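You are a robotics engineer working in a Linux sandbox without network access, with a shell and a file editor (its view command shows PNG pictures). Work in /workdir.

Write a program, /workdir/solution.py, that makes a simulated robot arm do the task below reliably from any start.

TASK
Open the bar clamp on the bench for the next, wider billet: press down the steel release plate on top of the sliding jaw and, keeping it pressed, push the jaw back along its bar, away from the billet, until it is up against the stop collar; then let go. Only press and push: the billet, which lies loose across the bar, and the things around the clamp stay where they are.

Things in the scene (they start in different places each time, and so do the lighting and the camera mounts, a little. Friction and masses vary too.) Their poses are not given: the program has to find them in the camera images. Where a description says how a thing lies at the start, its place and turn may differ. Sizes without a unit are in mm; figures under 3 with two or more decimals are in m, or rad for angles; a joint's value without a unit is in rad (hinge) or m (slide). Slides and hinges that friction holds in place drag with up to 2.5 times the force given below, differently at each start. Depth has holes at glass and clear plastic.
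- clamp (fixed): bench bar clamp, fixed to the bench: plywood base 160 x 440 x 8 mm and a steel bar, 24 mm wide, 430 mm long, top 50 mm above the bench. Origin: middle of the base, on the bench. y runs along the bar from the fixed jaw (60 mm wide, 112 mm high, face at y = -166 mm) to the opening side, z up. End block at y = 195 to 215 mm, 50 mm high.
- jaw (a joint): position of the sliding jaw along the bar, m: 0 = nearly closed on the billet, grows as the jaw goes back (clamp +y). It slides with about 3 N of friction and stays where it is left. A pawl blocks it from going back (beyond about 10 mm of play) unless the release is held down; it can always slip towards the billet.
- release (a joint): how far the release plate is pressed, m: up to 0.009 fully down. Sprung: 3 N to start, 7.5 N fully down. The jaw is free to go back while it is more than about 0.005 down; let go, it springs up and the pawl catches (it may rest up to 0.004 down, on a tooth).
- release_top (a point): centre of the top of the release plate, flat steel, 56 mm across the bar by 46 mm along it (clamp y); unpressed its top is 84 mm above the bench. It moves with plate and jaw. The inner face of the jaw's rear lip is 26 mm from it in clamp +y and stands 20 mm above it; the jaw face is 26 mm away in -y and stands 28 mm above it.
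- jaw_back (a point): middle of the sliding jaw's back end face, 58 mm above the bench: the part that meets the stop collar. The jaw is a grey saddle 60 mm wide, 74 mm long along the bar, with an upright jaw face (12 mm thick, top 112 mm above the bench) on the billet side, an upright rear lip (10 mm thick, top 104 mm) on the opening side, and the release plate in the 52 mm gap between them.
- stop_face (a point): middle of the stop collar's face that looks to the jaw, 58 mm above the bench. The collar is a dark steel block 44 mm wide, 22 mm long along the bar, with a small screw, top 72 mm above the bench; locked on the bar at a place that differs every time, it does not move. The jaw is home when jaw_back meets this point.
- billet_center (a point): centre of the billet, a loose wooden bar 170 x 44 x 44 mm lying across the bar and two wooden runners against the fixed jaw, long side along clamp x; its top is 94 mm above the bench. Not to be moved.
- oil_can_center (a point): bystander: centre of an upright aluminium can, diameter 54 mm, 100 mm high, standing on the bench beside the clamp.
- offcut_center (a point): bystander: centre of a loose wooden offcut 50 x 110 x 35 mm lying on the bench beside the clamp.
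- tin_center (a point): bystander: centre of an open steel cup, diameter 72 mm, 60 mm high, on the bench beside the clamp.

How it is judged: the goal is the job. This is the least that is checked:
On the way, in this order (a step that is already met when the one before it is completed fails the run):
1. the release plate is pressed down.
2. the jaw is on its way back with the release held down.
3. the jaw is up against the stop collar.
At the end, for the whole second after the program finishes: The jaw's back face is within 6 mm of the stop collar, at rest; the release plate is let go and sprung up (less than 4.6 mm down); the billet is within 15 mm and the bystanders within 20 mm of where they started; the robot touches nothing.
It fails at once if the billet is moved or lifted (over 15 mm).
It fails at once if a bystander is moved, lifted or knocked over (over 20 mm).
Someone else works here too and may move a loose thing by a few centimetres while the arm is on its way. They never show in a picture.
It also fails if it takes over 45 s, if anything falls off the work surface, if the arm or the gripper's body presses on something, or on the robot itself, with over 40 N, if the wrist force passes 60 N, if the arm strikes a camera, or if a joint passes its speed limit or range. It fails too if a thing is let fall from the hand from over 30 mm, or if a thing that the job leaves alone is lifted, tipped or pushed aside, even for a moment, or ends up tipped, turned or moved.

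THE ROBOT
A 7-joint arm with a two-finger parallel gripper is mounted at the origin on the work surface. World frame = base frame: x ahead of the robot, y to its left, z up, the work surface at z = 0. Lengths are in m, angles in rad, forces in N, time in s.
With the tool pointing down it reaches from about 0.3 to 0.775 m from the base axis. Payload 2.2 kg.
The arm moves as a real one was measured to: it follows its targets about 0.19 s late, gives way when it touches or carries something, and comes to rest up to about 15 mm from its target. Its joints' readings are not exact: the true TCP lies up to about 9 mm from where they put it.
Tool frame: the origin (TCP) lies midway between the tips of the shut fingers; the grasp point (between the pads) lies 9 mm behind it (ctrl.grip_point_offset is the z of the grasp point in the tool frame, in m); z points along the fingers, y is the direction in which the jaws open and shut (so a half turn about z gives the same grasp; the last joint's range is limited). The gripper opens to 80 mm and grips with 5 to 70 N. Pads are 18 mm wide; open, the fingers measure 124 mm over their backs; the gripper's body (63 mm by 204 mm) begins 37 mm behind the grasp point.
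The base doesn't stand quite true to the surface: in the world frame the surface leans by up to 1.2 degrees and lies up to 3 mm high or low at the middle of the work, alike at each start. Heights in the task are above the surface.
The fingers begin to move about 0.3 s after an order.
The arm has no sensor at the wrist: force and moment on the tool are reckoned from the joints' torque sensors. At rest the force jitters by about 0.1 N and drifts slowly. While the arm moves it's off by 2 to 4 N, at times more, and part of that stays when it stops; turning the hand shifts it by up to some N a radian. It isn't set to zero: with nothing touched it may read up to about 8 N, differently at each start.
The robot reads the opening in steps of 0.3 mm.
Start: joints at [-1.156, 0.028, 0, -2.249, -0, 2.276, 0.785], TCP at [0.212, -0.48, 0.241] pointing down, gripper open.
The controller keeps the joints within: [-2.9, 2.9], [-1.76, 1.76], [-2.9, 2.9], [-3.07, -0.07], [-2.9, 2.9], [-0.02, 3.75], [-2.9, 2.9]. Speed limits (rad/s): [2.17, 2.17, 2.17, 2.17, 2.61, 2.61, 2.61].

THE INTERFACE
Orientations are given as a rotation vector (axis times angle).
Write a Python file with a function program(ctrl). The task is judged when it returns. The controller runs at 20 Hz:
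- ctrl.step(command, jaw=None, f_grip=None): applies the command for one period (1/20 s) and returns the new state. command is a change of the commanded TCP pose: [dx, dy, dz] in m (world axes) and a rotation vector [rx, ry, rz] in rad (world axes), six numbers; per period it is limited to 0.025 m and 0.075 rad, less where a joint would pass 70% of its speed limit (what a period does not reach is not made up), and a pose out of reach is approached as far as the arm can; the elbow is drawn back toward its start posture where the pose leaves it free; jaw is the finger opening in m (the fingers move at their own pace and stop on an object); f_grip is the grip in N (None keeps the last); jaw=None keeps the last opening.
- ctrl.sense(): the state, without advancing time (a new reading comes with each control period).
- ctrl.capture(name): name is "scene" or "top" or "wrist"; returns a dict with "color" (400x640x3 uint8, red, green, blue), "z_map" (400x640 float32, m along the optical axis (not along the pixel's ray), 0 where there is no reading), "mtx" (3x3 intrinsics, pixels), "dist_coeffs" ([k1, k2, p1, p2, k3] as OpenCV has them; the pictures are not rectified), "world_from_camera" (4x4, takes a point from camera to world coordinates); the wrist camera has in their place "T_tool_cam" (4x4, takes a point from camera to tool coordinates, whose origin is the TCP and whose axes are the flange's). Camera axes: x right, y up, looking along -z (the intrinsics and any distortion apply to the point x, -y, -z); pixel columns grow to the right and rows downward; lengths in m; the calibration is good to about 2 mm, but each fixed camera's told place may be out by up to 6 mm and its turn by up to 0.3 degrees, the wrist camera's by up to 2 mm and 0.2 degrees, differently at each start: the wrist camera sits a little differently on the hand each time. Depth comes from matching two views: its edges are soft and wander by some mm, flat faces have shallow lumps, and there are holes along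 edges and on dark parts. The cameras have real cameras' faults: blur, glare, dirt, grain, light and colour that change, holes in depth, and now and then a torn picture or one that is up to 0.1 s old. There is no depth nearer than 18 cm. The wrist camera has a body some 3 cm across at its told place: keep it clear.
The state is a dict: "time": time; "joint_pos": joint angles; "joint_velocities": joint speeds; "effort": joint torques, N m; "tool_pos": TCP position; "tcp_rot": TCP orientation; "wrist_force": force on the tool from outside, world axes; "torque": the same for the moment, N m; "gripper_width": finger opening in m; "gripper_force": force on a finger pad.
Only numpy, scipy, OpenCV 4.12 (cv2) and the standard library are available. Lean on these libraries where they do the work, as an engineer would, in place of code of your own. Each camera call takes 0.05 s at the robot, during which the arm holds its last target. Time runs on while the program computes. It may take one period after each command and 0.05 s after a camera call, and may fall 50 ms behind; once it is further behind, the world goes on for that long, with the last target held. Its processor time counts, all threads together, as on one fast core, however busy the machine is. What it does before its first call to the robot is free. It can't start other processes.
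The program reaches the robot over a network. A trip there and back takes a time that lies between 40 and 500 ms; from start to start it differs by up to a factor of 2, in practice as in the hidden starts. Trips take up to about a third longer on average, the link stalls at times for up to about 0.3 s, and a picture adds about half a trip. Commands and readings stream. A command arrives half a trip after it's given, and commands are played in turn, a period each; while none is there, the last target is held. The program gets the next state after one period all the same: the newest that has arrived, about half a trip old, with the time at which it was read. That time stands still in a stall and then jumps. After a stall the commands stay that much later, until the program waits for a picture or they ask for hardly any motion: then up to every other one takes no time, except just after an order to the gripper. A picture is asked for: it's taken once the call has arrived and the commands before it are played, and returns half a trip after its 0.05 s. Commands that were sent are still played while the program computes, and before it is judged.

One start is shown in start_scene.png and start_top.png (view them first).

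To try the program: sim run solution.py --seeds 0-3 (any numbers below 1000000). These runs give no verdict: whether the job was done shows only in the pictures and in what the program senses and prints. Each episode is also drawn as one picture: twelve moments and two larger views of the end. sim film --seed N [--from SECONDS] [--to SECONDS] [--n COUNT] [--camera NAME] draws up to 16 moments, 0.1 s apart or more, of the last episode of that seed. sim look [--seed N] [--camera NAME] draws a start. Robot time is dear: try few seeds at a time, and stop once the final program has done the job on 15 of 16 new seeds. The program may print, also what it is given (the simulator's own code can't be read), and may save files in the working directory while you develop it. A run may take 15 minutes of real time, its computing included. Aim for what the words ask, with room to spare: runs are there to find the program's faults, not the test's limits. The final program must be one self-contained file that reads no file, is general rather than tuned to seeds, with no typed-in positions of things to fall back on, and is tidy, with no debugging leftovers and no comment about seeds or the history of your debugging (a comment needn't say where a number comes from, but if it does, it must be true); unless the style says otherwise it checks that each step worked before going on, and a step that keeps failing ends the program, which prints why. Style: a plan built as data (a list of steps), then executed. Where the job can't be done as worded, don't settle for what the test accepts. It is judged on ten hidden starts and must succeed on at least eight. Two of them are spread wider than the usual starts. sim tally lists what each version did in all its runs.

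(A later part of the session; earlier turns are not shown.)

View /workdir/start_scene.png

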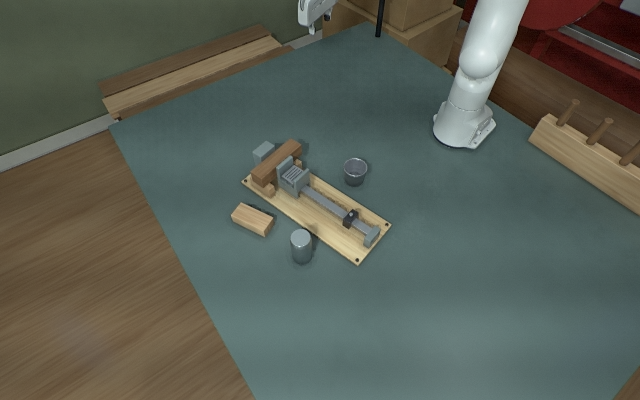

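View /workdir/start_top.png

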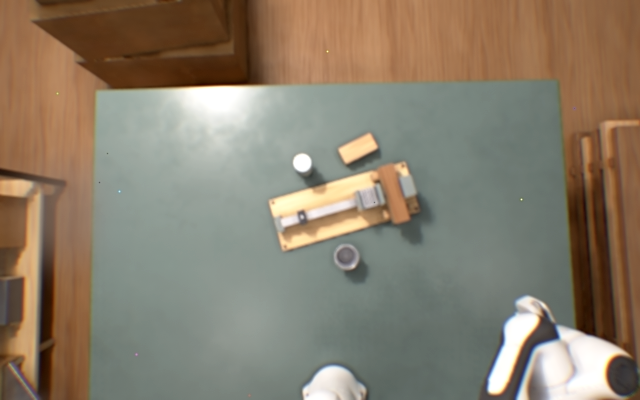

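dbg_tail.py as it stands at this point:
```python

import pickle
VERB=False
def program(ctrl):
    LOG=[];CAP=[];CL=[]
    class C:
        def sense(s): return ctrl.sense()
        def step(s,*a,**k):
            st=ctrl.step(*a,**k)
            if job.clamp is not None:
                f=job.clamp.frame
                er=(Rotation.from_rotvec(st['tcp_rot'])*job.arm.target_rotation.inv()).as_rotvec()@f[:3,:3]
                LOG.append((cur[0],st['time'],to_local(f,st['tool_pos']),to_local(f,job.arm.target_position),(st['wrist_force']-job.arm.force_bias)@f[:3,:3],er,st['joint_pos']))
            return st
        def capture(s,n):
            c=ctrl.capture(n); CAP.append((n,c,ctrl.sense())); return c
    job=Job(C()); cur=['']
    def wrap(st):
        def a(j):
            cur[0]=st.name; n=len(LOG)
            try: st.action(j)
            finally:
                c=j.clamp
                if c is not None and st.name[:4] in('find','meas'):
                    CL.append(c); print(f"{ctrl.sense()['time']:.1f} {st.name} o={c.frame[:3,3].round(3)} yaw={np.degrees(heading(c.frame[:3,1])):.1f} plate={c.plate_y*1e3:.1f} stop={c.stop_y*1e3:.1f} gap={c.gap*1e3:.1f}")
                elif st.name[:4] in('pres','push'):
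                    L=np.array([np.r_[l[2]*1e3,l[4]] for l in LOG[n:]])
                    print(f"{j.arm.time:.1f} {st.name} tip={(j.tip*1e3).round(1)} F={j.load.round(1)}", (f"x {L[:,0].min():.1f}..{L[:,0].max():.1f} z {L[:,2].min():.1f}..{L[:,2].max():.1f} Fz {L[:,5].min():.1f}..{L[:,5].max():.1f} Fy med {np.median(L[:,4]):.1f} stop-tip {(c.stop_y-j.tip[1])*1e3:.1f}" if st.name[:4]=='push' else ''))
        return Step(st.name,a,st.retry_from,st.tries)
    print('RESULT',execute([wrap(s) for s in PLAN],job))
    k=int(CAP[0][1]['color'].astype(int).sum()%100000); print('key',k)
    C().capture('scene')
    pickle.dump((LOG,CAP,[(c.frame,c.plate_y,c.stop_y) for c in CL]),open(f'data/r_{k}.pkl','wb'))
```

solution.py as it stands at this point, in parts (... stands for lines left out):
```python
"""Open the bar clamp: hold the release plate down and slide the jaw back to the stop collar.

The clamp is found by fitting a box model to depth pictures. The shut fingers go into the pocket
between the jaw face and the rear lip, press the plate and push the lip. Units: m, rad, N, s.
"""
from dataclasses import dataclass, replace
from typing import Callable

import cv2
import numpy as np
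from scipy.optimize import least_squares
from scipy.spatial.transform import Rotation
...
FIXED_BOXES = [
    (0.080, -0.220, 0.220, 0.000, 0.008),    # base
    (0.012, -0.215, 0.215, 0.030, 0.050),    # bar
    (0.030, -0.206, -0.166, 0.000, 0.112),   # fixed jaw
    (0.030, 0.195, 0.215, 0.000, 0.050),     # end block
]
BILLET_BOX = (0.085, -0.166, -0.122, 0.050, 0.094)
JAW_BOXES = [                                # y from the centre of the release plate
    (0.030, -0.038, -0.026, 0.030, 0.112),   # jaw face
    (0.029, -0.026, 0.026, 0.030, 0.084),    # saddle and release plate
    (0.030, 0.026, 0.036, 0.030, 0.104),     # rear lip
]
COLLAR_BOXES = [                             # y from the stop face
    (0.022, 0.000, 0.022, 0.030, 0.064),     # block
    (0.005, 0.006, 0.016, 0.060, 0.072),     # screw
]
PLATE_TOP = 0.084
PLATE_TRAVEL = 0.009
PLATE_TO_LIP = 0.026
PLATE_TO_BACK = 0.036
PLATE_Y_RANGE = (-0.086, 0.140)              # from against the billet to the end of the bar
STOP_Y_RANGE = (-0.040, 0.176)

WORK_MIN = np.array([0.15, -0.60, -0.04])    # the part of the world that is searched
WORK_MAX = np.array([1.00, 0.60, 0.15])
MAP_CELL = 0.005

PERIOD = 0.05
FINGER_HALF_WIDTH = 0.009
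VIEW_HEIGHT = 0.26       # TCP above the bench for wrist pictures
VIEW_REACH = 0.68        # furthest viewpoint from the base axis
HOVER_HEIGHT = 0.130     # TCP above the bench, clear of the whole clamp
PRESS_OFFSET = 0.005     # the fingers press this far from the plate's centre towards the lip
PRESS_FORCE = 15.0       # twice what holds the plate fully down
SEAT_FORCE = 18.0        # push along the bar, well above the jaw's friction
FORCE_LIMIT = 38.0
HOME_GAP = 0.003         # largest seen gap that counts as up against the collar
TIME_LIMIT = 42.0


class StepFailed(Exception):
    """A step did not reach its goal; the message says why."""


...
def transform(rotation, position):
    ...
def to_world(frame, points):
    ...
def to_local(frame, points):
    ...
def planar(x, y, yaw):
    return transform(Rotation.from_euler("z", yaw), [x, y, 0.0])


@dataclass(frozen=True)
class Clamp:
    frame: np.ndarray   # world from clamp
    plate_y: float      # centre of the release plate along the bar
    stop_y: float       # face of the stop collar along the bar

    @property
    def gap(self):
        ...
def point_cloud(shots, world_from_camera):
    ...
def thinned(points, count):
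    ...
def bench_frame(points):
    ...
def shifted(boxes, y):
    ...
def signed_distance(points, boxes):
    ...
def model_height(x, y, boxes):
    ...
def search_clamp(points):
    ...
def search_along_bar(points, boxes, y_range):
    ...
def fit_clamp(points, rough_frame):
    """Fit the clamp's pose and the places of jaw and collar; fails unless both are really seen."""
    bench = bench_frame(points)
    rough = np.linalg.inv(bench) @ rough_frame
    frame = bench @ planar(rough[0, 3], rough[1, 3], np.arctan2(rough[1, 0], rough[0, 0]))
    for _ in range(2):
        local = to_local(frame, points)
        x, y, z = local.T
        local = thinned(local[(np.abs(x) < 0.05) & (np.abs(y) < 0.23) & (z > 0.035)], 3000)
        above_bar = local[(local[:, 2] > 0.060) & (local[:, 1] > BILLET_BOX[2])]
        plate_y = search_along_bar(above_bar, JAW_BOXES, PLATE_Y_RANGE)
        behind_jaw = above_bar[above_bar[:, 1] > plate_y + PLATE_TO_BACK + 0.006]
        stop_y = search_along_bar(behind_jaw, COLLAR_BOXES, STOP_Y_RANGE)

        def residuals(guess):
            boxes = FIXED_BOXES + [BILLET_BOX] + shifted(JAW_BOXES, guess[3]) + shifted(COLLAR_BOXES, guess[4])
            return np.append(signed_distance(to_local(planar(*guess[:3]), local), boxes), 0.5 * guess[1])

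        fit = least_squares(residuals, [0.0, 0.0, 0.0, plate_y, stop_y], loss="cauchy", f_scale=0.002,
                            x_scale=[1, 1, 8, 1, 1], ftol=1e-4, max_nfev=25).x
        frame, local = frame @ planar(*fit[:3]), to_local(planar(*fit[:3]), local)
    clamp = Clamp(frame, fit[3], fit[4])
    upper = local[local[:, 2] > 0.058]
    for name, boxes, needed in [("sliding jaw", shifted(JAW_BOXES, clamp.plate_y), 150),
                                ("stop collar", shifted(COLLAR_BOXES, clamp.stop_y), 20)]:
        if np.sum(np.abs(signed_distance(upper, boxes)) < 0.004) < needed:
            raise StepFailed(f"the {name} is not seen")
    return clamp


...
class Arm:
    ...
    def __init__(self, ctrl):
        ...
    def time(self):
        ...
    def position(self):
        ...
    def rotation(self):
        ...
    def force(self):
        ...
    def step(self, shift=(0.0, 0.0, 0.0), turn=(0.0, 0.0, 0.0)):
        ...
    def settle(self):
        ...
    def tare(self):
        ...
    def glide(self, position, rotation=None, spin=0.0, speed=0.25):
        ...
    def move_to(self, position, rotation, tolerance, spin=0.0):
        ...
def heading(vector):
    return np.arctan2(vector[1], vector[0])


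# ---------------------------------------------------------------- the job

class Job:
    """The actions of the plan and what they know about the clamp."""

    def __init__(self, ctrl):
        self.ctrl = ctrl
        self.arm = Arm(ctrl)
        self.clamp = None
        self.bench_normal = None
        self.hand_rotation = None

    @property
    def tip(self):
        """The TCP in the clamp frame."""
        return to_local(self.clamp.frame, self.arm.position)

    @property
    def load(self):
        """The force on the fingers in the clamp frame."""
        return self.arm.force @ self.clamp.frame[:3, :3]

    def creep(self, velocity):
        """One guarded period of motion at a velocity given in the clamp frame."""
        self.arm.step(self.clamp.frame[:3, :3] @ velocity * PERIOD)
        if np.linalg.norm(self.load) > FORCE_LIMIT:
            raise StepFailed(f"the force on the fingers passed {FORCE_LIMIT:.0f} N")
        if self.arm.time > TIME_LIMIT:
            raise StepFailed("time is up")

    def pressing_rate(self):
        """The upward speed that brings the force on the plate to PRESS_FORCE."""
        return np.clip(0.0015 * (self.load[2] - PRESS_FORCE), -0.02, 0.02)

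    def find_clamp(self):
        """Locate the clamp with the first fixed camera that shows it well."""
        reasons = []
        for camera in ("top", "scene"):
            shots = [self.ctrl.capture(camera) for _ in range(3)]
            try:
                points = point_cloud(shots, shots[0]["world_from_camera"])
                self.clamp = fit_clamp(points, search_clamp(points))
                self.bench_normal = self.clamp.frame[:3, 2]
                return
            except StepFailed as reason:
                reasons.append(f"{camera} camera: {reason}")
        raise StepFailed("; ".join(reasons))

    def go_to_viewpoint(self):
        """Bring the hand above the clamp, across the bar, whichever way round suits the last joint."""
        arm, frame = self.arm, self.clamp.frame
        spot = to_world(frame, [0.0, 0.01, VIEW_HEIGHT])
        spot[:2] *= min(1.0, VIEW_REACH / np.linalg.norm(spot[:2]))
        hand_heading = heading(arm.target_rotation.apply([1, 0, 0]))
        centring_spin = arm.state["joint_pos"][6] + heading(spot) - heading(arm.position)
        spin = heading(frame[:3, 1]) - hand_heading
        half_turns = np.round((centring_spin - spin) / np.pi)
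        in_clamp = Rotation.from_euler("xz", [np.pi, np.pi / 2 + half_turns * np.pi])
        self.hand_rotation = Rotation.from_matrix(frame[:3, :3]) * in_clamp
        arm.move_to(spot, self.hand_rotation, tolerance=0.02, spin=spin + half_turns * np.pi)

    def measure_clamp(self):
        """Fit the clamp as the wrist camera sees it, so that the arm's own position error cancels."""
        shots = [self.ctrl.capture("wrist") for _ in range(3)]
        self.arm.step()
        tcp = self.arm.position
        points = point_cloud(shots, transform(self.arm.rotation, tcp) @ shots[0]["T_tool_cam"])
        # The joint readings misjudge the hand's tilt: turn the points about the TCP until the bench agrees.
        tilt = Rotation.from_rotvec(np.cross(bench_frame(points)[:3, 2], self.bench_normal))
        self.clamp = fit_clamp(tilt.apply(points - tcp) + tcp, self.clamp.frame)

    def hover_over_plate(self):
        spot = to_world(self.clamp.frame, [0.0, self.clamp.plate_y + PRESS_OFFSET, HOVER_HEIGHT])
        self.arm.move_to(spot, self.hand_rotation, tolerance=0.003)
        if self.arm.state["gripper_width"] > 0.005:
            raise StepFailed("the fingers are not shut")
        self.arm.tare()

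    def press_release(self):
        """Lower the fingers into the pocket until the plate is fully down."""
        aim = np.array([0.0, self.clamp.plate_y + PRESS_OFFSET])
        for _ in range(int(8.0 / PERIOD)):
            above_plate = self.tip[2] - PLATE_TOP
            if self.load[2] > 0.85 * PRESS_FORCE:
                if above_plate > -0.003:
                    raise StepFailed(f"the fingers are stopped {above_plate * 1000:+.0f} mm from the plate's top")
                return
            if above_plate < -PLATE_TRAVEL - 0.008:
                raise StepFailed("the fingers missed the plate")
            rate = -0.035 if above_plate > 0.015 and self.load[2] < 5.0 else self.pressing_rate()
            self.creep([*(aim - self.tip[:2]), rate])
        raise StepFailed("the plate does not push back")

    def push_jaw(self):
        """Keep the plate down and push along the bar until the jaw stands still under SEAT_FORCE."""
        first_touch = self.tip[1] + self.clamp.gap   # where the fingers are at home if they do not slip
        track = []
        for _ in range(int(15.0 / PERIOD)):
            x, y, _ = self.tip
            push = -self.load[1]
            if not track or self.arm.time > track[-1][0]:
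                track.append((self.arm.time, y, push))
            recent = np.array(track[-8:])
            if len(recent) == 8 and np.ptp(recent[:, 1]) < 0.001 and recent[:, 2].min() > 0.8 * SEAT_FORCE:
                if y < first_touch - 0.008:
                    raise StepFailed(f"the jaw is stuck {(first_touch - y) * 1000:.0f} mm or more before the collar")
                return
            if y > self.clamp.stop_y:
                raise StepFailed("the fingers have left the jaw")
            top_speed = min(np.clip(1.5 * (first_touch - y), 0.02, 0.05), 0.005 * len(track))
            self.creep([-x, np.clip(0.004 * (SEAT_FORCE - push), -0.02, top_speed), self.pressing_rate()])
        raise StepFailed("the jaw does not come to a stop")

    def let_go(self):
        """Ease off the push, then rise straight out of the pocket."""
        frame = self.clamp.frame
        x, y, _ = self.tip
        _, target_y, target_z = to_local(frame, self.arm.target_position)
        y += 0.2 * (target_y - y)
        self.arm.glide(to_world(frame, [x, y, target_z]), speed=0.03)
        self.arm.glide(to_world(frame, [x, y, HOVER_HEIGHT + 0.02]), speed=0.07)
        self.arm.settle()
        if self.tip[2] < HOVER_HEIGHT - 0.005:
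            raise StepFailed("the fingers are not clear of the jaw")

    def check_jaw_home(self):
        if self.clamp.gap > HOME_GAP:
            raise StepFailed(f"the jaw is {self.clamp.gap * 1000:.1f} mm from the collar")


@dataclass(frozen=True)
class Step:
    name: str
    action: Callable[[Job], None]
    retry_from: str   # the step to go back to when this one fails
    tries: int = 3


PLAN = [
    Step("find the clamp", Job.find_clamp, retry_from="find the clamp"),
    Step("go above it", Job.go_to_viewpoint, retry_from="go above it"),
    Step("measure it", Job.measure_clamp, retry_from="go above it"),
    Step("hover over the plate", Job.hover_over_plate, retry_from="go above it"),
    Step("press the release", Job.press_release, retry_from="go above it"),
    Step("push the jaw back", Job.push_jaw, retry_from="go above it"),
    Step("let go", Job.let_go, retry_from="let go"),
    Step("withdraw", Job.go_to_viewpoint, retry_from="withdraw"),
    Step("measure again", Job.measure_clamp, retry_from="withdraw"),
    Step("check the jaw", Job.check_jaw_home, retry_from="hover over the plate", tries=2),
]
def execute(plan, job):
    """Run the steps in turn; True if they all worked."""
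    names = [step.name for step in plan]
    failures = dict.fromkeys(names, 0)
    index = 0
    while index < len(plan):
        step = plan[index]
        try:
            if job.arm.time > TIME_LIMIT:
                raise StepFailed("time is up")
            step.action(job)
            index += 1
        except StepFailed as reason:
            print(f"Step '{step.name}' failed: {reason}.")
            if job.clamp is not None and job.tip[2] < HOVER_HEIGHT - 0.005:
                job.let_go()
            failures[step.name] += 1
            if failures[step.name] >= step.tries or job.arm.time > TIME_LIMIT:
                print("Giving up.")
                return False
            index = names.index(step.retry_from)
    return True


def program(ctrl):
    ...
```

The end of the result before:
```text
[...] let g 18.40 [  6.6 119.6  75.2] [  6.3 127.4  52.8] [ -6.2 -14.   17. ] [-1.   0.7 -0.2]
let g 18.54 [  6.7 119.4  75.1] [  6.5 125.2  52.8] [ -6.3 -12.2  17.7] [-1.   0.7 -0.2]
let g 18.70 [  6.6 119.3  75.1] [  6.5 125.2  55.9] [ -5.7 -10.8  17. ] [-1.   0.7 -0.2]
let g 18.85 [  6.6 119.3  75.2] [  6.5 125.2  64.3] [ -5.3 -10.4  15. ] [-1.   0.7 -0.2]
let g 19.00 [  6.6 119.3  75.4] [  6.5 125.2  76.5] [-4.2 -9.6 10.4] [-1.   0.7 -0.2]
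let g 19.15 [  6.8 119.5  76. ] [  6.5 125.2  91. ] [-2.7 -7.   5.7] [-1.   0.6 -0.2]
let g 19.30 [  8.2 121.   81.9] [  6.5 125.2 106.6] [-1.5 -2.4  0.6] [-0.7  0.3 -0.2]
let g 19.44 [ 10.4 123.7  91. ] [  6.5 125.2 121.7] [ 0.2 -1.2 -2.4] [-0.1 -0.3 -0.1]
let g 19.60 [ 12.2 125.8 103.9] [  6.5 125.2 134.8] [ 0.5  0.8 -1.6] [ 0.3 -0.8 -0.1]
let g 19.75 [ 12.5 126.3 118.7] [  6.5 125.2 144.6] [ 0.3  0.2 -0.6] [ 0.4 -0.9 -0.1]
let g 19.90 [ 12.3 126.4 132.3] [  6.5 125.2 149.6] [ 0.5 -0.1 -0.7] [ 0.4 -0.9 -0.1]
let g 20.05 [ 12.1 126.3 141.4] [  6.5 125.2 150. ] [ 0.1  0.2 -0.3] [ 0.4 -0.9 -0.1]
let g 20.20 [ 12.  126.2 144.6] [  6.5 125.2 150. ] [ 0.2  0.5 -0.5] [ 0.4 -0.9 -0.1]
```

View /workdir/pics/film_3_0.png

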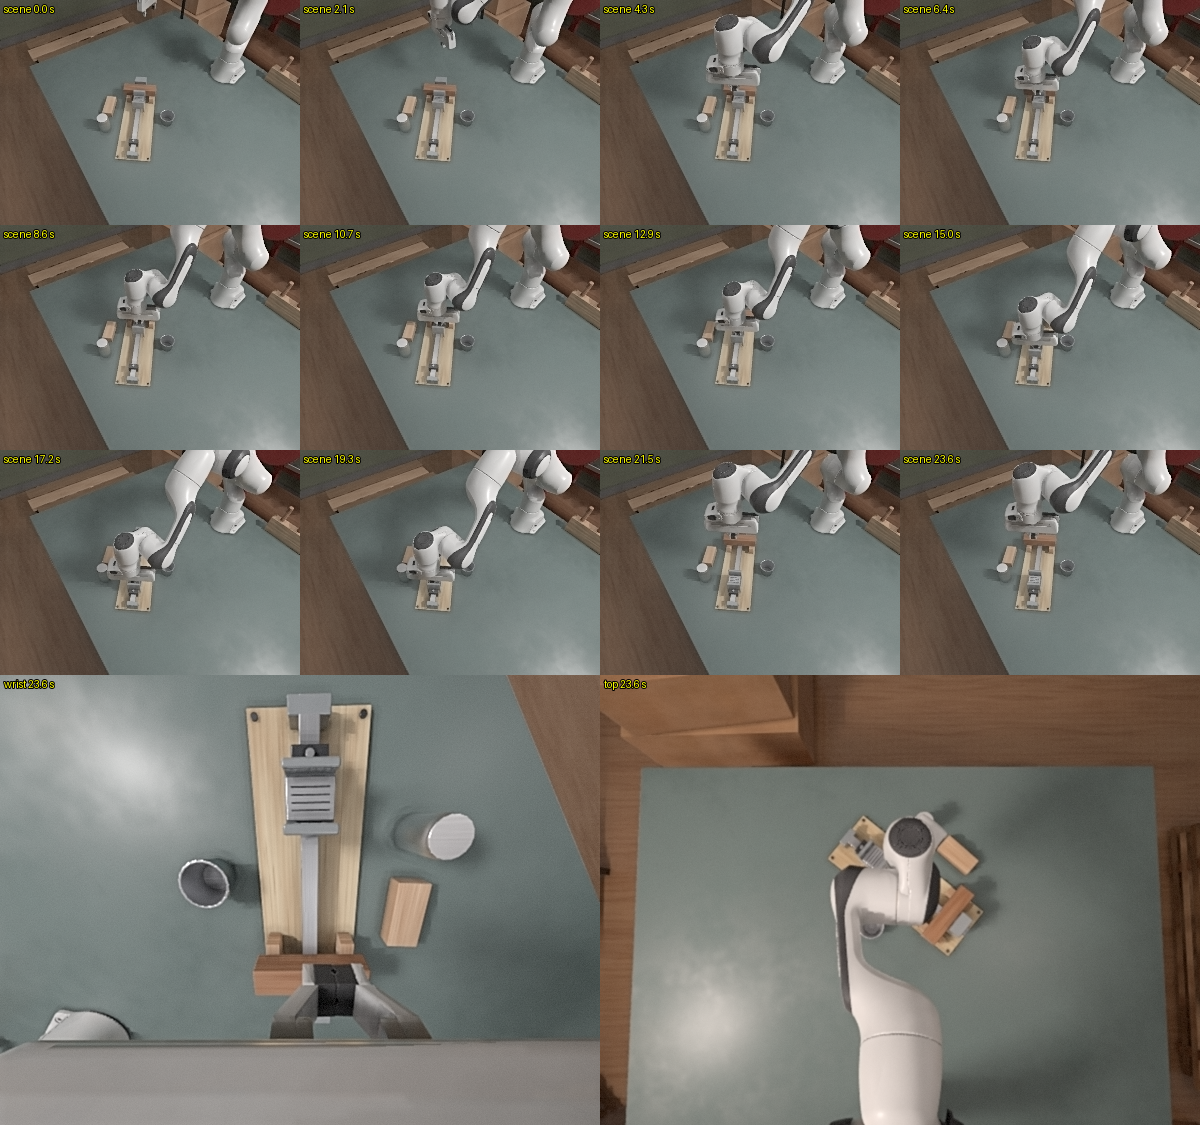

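```bash
cd /workdir; python3 - <<'E'
s=open('solution.py').read()
def rep(a,b):
    global s
    assert s.count(a)==1,a
    s=s.replace(a,b)
rep("dataclass, replace","dataclass")
rep("FINGER_HALF_WIDTH = 0.009\n","")
rep("PLATE_TO_LIP = 0.026\n","")
rep("HOVER_HEIGHT = 0.130","HOVER_HEIGHT = 0.135")
rep("SEAT_FORCE = 18.0","SEAT_FORCE = 20.0")
rep("TIME_LIMIT = 42.0","SPRUNG_UP = 0.0046       # a plate that is let go is less far down than this\nTIME_LIMIT = 39.0        # leaves time to get clear of the clamp")
rep("    stop_y: float       # face of the stop collar along the bar\n","    stop_y: float       # face of the stop collar along the bar\n    plate_down: float   # how far the release plate is below its unpressed height\n")
rep('''    clamp = Clamp(frame, fit[3], fit[4])
''','''    plate_y, stop_y = fit[3:]
''')
rep("JAW_BOXES, clamp.plate_y), 150","JAW_BOXES, plate_y), 150")
rep("COLLAR_BOXES, clamp.stop_y), 20","COLLAR_BOXES, stop_y), 30")
rep('''    return clamp
''','''    on_plate = upper[np.all(np.abs(upper[:, :2] - [0.0, plate_y]) < 0.018, axis=1)]
    if len(on_plate) < 10:
        raise StepFailed("the release plate is not seen")
    return Clamp(frame, plate_y, stop_y, PLATE_TOP - np.median(on_plate[:, 2]))
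''')
rep('''        self.clamp = None
''','''        self.camera_offset = ctrl.capture("wrist")["T_tool_cam"][:3, 3]
        self.clamp = None
''')
a=s.index("    def go_to_viewpoint"); b=s.index("    def measure_clamp")
s=s[:a]+'''    def go_above(self, y):
        """Bring the wrist camera above a place on the bar.

        The hand stands across the bar, whichever way round keeps the last joint nearer its middle.
        """
        arm, frame = self.arm, self.clamp.frame
        viewpoint = to_world(frame, [0.0, y, VIEW_HEIGHT])
        centring_spin = arm.state["joint_pos"][6] + heading(frame[:3, 3]) - heading(arm.position)
        spin = heading(frame[:3, 1]) - heading(arm.target_rotation.apply([1, 0, 0]))
        half_turns = np.round((centring_spin - spin) / np.pi)
        in_clamp = Rotation.from_euler("xz", [np.pi, np.pi / 2 + half_turns * np.pi])
        self.hand_rotation = Rotation.from_matrix(frame[:3, :3]) * in_clamp
        spot = viewpoint - self.hand_rotation.apply(self.camera_offset)
        radius = np.linalg.norm(spot[:2])
        spot[:2] *= np.clip(radius, *VIEW_REACH) / radius
        arm.move_to(spot, self.hand_rotation, tolerance=0.02, spin=spin + half_turns * np.pi)

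    def go_above_jaw(self):
        self.go_above(self.clamp.plate_y + PLATE_TO_BACK + 0.4 * self.clamp.gap)

    def go_above_collar(self):
        self.go_above(self.clamp.stop_y + 0.01)

'''+s[b:]
rep("VIEW_HEIGHT = 0.26       # TCP above the bench for wrist pictures","VIEW_HEIGHT = 0.35       # wrist camera above the bench for its pictures")
rep("VIEW_REACH = 0.68        # furthest viewpoint from the base axis","VIEW_REACH = (0.35, 0.70)  # TCP from the base axis for those pictures")
rep('''            rate = -0.035 if above_plate > 0.015 and self.load[2] < 5.0 else self.pressing_rate()
            self.creep([*(aim - self.tip[:2]), rate])
''','''            rate = -0.035 if above_plate > 0.015 and self.load[2] < 5.0 else self.pressing_rate()
            # Friction holds the fingers once they are on the plate, so they are steered only above it.
            steering = aim - self.tip[:2] if above_plate > 0.004 else np.zeros(2)
            self.creep([*steering, rate])
''')
rep("0.0015 * (self.load[2]","0.002 * (self.load[2]")
rep("            x, y, _ = self.tip\n            push = -self.load[1]\n","            y, push = self.tip[1], -self.load[1]\n")
rep('''            self.creep([-x, np.clip(0.004 * (SEAT_FORCE - push), -0.02, top_speed), self.pressing_rate()])
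''','''            side_load = self.load[0] - np.clip(self.load[0], -FORCE_NOISE, FORCE_NOISE)
            self.creep([0.001 * side_load,   # the bar guides the fingers: give way sideways
                        np.clip(0.004 * (SEAT_FORCE - push), -0.02, top_speed),
                        self.pressing_rate()])
''')
rep("FORCE_LIMIT = 38.0","FORCE_NOISE = 3.0        # error of the force reading while the arm moves\nFORCE_LIMIT = 40.0")
rep("            if y > self.clamp.stop_y:","            if y > self.clamp.stop_y or abs(self.tip[0]) > 0.022:")
s=s.replace("first_touch","home")
rep("# where the fingers are at home if they do not slip","# where the fingers end up unless they slip towards the lip")
rep('''    def let_go(self):
        """Ease off the push, then rise straight out of the pocket."""
''','''    def leave_pocket(self):
        """Ease off the push, then rise straight up."""
''')
rep('''        self.arm.settle()
        if self.tip[2] < HOVER_HEIGHT - 0.005:
''','''        self.arm.settle()

    def let_go(self):
        self.leave_pocket()
        if not self.is_clear:
''')
rep('''    def creep(self''','''    @property
    def is_clear(self):
        """Whether the fingers are higher than every part of the clamp."""
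        return self.clamp is None or self.tip[2] > HOVER_HEIGHT - 0.01

    def creep(self''')
rep('''            if job.clamp is not None and job.tip[2] < HOVER_HEIGHT - 0.005:
                job.let_go()
''','''            if not job.is_clear:
                job.leave_pocket()
''')
rep('''    def check_jaw_home(self):''','''    def check_result(self):''')
rep(''' mm from the collar")

''',''' mm from the collar")
        if self.clamp.plate_down > SPRUNG_UP:
            raise StepFailed(f"the release plate is still {self.clamp.plate_down * 1000:.1f} mm down")

''')
rep('"go above it", Job.go_to_viewpoint','"go above it", Job.go_above_jaw')
rep('"withdraw", Job.go_to_viewpoint','"withdraw", Job.go_above_collar')
rep('"check the jaw", Job.check_jaw_home','"check the result", Job.check_result')
open('solution.py','w').write(s)
E
sed -i 's/gap={c.gap\*1e3:.1f}/gap={c.gap*1e3:.1f} down={c.plate_down*1e3:.1f}/' dbg_tail.py
cat solution.py dbg_tail.py > dbg.py; sim run dbg.py --seeds 1-2;  sim run dbg.py --seeds 9-11
for s in $(seq 12 51); do sim look --seed $s --camera top >/dev/null; done
python3 -c "
import cv2,numpy as np
I=[cv2.putText(cv2.imread(f'pics/look_{i+1}.png')[60:360,140:500].copy(),str(i),(5,25),0,.9,(0,0,255),2) for i in range(12,52)]
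cv2.imwrite('m.png',cv2.resize(np.vstack([np.hstack(I[i:i+8]) for i in range(0,40,8)]),None,fx=.66,fy=.66,interpolation=cv2.INTER_AREA))"
```

View /workdir/m.png

```text
seed 1: ran (24.09 s, 0.32 s of it while the program computed)
  peaks (forces smoothed over 0.04 s; joint_speed as a share of its limit): {'wrist_N': 23.6, 'joint_speed': 0.27}
  printed:
    0.7 find the clamp o=[ 0.661  0.142 -0.003] yaw=106.6 plate=-67.4 stop=100.6 gap=132.0 down=0.3
    5.9 measure it o=[0.666 0.128 0.006] yaw=106.8 plate=-69.1 stop=97.1 gap=130.1 down=-0.1
    12.0 press the release tip=[ -2.  -63.6  75.5] F=[-4.7  0.5 12.9] 
    17.8 push the jaw back tip=[-0.2 80.4 74.3] F=[ -3.3 -18.3  15.5] x -2.0..-0.2 z 74.2..75.5 Fz 13.1..18.3 Fy med -8.3 stop-tip 16.7
    22.6 measure again o=[0.666 0.127 0.006] yaw=106.8 plate=61.8 stop=98.6 gap=0.8 down=0.0
    RESULT True
    key 32285
seed 2: ran (22.94 s, 0.34 s of it while the program computed)
  peaks (forces smoothed over 0.04 s; joint_speed as a share of its limit): {'wrist_N': 23.54, 'joint_speed': 0.36}
  printed:
    0.8 find the clamp o=[ 0.439 -0.128  0.004] yaw=65.2 plate=-76.8 stop=123.5 gap=164.3 down=0.7
    4.7 measure it o=[ 0.433 -0.134  0.   ] yaw=64.9 plate=-77.1 stop=123.5 gap=164.7 down=0.1
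    10.0 press the release tip=[ -1.1 -72.   74.6] F=[-3.9 -0.6 12.9] 
    16.7 push the jaw back tip=[  1.7 110.1  74.4] F=[ -2.5 -18.6  15.7] x -1.2..1.7 z 74.3..74.6 Fz 9.7..19.0 Fy med -9.4 stop-tip 13.5
    21.5 measure again o=[ 0.433 -0.136  0.   ] yaw=65.1 plate=89.9 stop=126.1 gap=0.2 down=1.6
    RESULT True
    key 74820
seed 1 drawn, picture: /workdir/pics/film_5_1.png
seed 2 drawn, picture: /workdir/pics/film_5_2.png
2 run
seed 9: ran (23.94 s, 0.29 s of it while the program computed)
  peaks (forces smoothed over 0.04 s; joint_speed as a share of its limit): {'wrist_N': 21.63, 'joint_speed': 0.33}
  printed:
    0.8 find the clamp o=[ 0.495 -0.088 -0.002] yaw=112.2 plate=-70.0 stop=140.1 gap=174.1 down=1.2
    5.7 measure it o=[ 0.491 -0.096  0.002] yaw=112.6 plate=-69.5 stop=141.3 gap=174.8 down=0.5
    11.2 press the release tip=[ -1.3 -63.5  74.6] F=[-3.4  2.1 13.6] 
    17.9 push the jaw back tip=[  3.2 125.5  73.6] F=[ -3.  -18.8  15.2] x -1.2..3.2 z 73.6..74.6 Fz 12.9..17.0 Fy med -8.7 stop-tip 15.8
    22.4 measure again o=[ 0.492 -0.095  0.001] yaw=112.8 plate=106.2 stop=141.8 gap=-0.3 down=3.0
    RESULT True
    key 86330
seed 10: ran (21.52 s, 0.27 s of it while the program computed)
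  peaks (forces smoothed over 0.04 s; joint_speed as a share of its limit): {'wrist_N': 24.6, 'joint_speed': 0.28}
  printed:
    0.7 find the clamp o=[ 0.64  -0.157 -0.003] yaw=43.5 plate=-73.2 stop=72.5 gap=109.7 down=2.2
    4.5 measure it o=[ 0.639 -0.16   0.   ] yaw=43.6 plate=-74.2 stop=71.1 gap=109.3 down=2.4
    10.3 press the release tip=[ -1.8 -70.1  76.5] F=[-3.6 -2.8 12.8] 
    15.5 push the jaw back tip=[ 2.  55.  76.8] F=[ -4.8 -18.9  15.1] x -2.2..2.1 z 76.3..76.8 Fz 12.2..17.3 Fy med -8.5 stop-tip 16.1
    20.1 measure again o=[ 0.639 -0.16   0.001] yaw=43.9 plate=34.8 stop=70.1 gap=-0.7 down=2.4
    RESULT True
    key 15727
seed 11: ran (20.53 s, 0.34 s of it while the program computed)
  peaks (forces smoothed over 0.04 s; joint_speed as a share of its limit): {'wrist_N': 24.31, 'joint_speed': 0.38}
  printed:
    0.7 find the clamp o=[ 0.497  0.046 -0.001] yaw=37.0 plate=-75.4 stop=142.5 gap=181.9 down=-1.0
    4.1 measure it o=[0.505 0.044 0.002] yaw=37.2 plate=-76.5 stop=142.0 gap=182.5 down=-0.1
    9.1 press the release tip=[ -0.6 -72.1  75.7] F=[-3.6 -4.9 13.2] 
    14.8 push the jaw back tip=[  1.  111.2  77.7] F=[ -3.6 -18.3  17.6] x -0.7..1.0 z 75.7..77.7 Fz 11.8..18.1 Fy med -8.0 stop-tip 30.8
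    19.1 measure again o=[0.504 0.043 0.003] yaw=37.3 plate=107.3 stop=143.2 gap=-0.2 down=2.3
    RESULT True
    key 22537
seed 9 drawn, picture: /workdir/pics/film_8_9.png
seed 10 drawn, picture: /workdir/pics/film_8_10.png
seed 11 drawn, picture: /workdir/pics/film_8_11.png
3 run
```

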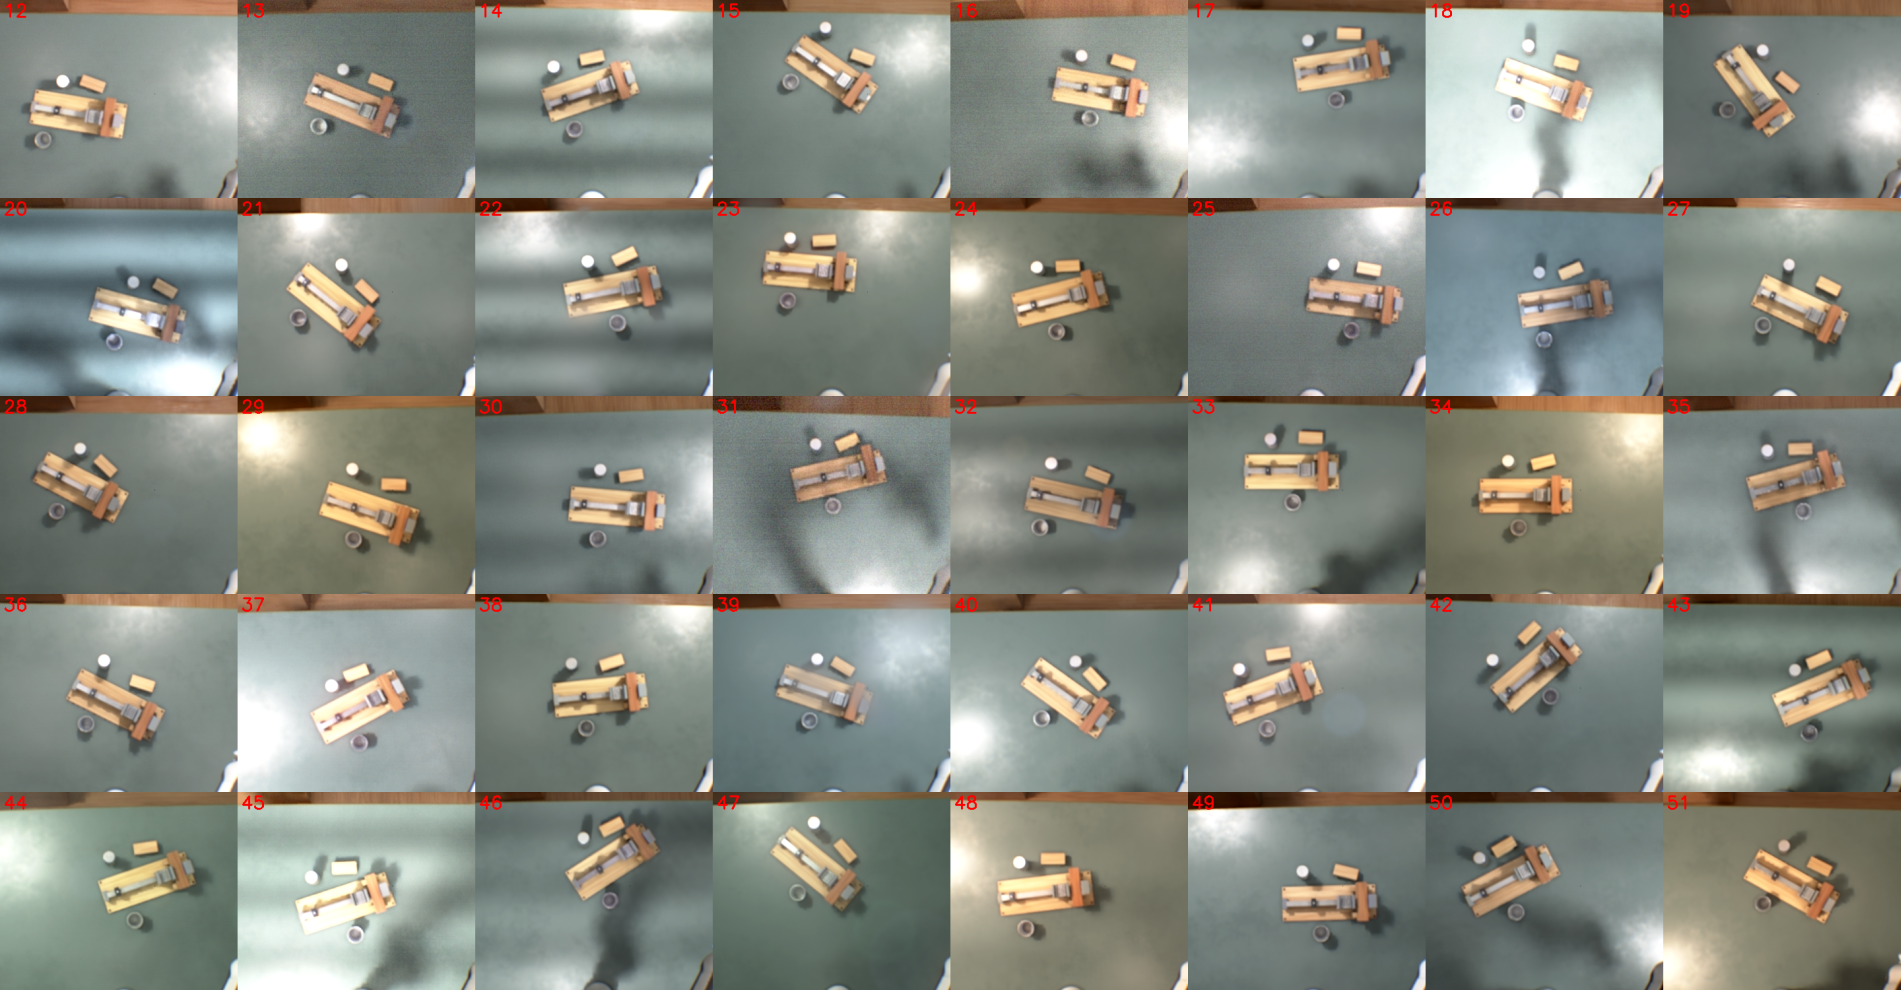

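```bash
cd /workdir; sed -i "s/    job=Job(C()); cur=\[''\]/    C().capture('scene'); job=Job(C()); cur=['']/" dbg_tail.py; mkdir -p old; mv data/r_* old/
cat solution.py dbg_tail.py > dbg.py; for s in 15 19 42 47; do sim run dbg.py --seeds $s; done
cat > ba.py <<'E'
import pickle,glob,cv2,numpy as np
rows=[]
for f in sorted(glob.glob('data/r_*')):
    L,C,_=pickle.load(open(f,'rb')); a,b=C[0][1],C[-1][1]
    d=np.where((a['z_map']>0)&(b['z_map']>0),a['z_map']-b['z_map'],0)
    d=cv2.cvtColor(np.clip(128+d*4000,0,255).astype(np.uint8),cv2.COLOR_GRAY2BGR)
    rows.append(np.hstack([a['color'][:,80:500,::-1],b['color'][:,80:500,::-1],d[:,80:500],C[-2][1]['color'][...,::-1]]))
    Q=np.array([l[6] for l in L]); print(f,Q.min(0).round(2),Q.max(0).round(2))
cv2.imwrite('m.png',np.vstack(rows))
E
python3 ba.py
```

View /workdir/m.png

```text
seed 15: ran (21.76 s, 0.31 s of it while the program computed)
  peaks (forces smoothed over 0.04 s; joint_speed as a share of its limit): {'wrist_N': 23.75, 'joint_speed': 0.28}
  printed:
    0.9 find the clamp o=[ 0.642  0.033 -0.001] yaw=55.3 plate=-71.6 stop=74.4 gap=110.0 down=1.2
    4.8 measure it o=[0.642 0.028 0.005] yaw=55.7 plate=-71.3 stop=71.9 gap=107.2 down=1.2
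    10.5 press the release tip=[ -1.1 -66.9  74. ] F=[-3.5 -2.2 12.8] 
    15.7 push the jaw back tip=[ 2.8 54.4 74.6] F=[ -3.7 -19.2  15.8] x -1.3..2.8 z 73.8..74.6 Fz 11.6..16.6 Fy med -6.2 stop-tip 17.5
    20.3 measure again o=[0.642 0.029 0.006] yaw=55.6 plate=36.1 stop=71.1 gap=-1.1 down=2.7
    RESULT True
    key 49001
seed 15 drawn, picture: /workdir/pics/film_9_15.png
1 run
seed 19: ran (23.01 s, 0.33 s of it while the program computed)
  peaks (forces smoothed over 0.04 s; joint_speed as a share of its limit): {'wrist_N': 24.48, 'joint_speed': 0.32}
  printed:
    0.9 find the clamp o=[ 0.582  0.14  -0.004] yaw=37.2 plate=-70.4 stop=125.3 gap=159.6 down=0.4
    4.8 measure it o=[0.581 0.132 0.004] yaw=37.0 plate=-71.0 stop=123.7 gap=158.7 down=0.8
    10.9 press the release tip=[ -0.6 -65.7  75.6] F=[-2.3 -2.8 12.9] 
    17.1 push the jaw back tip=[  2.3 105.6  77.1] F=[ -3.2 -19.4  16.9] x -0.8..2.4 z 75.6..77.1 Fz 8.7..24.4 Fy med -5.1 stop-tip 18.1
    21.5 measure again o=[0.579 0.132 0.005] yaw=36.8 plate=88.7 stop=124.4 gap=-0.3 down=1.7
    RESULT True
    key 43093
seed 19 drawn, picture: /workdir/pics/film_10_19.png
1 run
seed 42: ran (25.82 s, 0.31 s of it while the program computed)
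  peaks (forces smoothed over 0.04 s; joint_speed as a share of its limit): {'wrist_N': 22.93, 'joint_speed': 0.31}
  printed:
    0.8 find the clamp o=[ 0.626  0.033 -0.   ] yaw=132.2 plate=-70.6 stop=148.4 gap=182.9 down=0.4
    6.6 measure it o=[0.625 0.029 0.005] yaw=132.6 plate=-71.3 stop=145.9 gap=181.2 down=1.1
    12.8 press the release tip=[ -1.8 -64.4  74.4] F=[-2.8  2.9 12.8] 
    19.3 push the jaw back tip=[  2.2 129.5  73.2] F=[ -2.4 -18.5  13.9] x -1.8..2.2 z 73.1..74.4 Fz 12.5..18.4 Fy med -7.5 stop-tip 16.4
    24.4 measure again o=[0.627 0.028 0.005] yaw=133.0 plate=112.2 stop=147.8 gap=-0.5 down=0.5
    RESULT True
    key 97287
seed 42 drawn, picture: /workdir/pics/film_11_42.png
1 run
seed 47: ran (20.3 s, 0.33 s of it while the program computed)
  peaks (forces smoothed over 0.04 s; joint_speed as a share of its limit): {'wrist_N': 22.34, 'joint_speed': 0.3}
  printed:
    0.8 find the clamp o=[0.629 0.095 0.007] yaw=49.4 plate=-72.2 stop=86.9 gap=123.2 down=1.2
    4.6 measure it o=[0.626 0.085 0.003] yaw=49.4 plate=-71.1 stop=88.3 gap=123.3 down=1.0
    10.1 press the release tip=[ -1.  -66.9  77.2] F=[-2.5 -4.2 12.8] 
    14.4 push the jaw back tip=[-0.2 56.8 77.6] F=[ -4.4 -19.1  16.9] x -1.2..-0.2 z 77.0..77.6 Fz 12.5..17.2 Fy med -8.0 stop-tip 31.4
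    18.9 measure again o=[0.626 0.084 0.003] yaw=49.4 plate=52.9 stop=88.6 gap=-0.4 down=-0.3
    RESULT True
    key 19716
seed 47 drawn, picture: /workdir/pics/film_12_47.png
1 run
data/r_19716.pkl [-1.16 -0.15  0.   -2.43 -0.06  2.1  -0.  ] [ 0.17  0.7   0.39 -1.67  0.05  2.57  0.79]
data/r_43093.pkl [-1.16 -0.24  0.   -2.53 -0.05  2.09  0.33] [ 0.26  0.75  0.42 -1.57  0.09  2.65  0.79]
data/r_49001.pkl [-1.16 -0.08  0.   -2.37 -0.07  2.08 -0.21] [ 0.09  0.71  0.36 -1.65  0.02  2.52  0.79]
data/r_97287.pkl [-1.16 -0.08 -0.01 -2.37 -0.09  2.11 -1.54] [ 0.22  0.68  0.32 -1.71  0.01  2.69  0.79]
```

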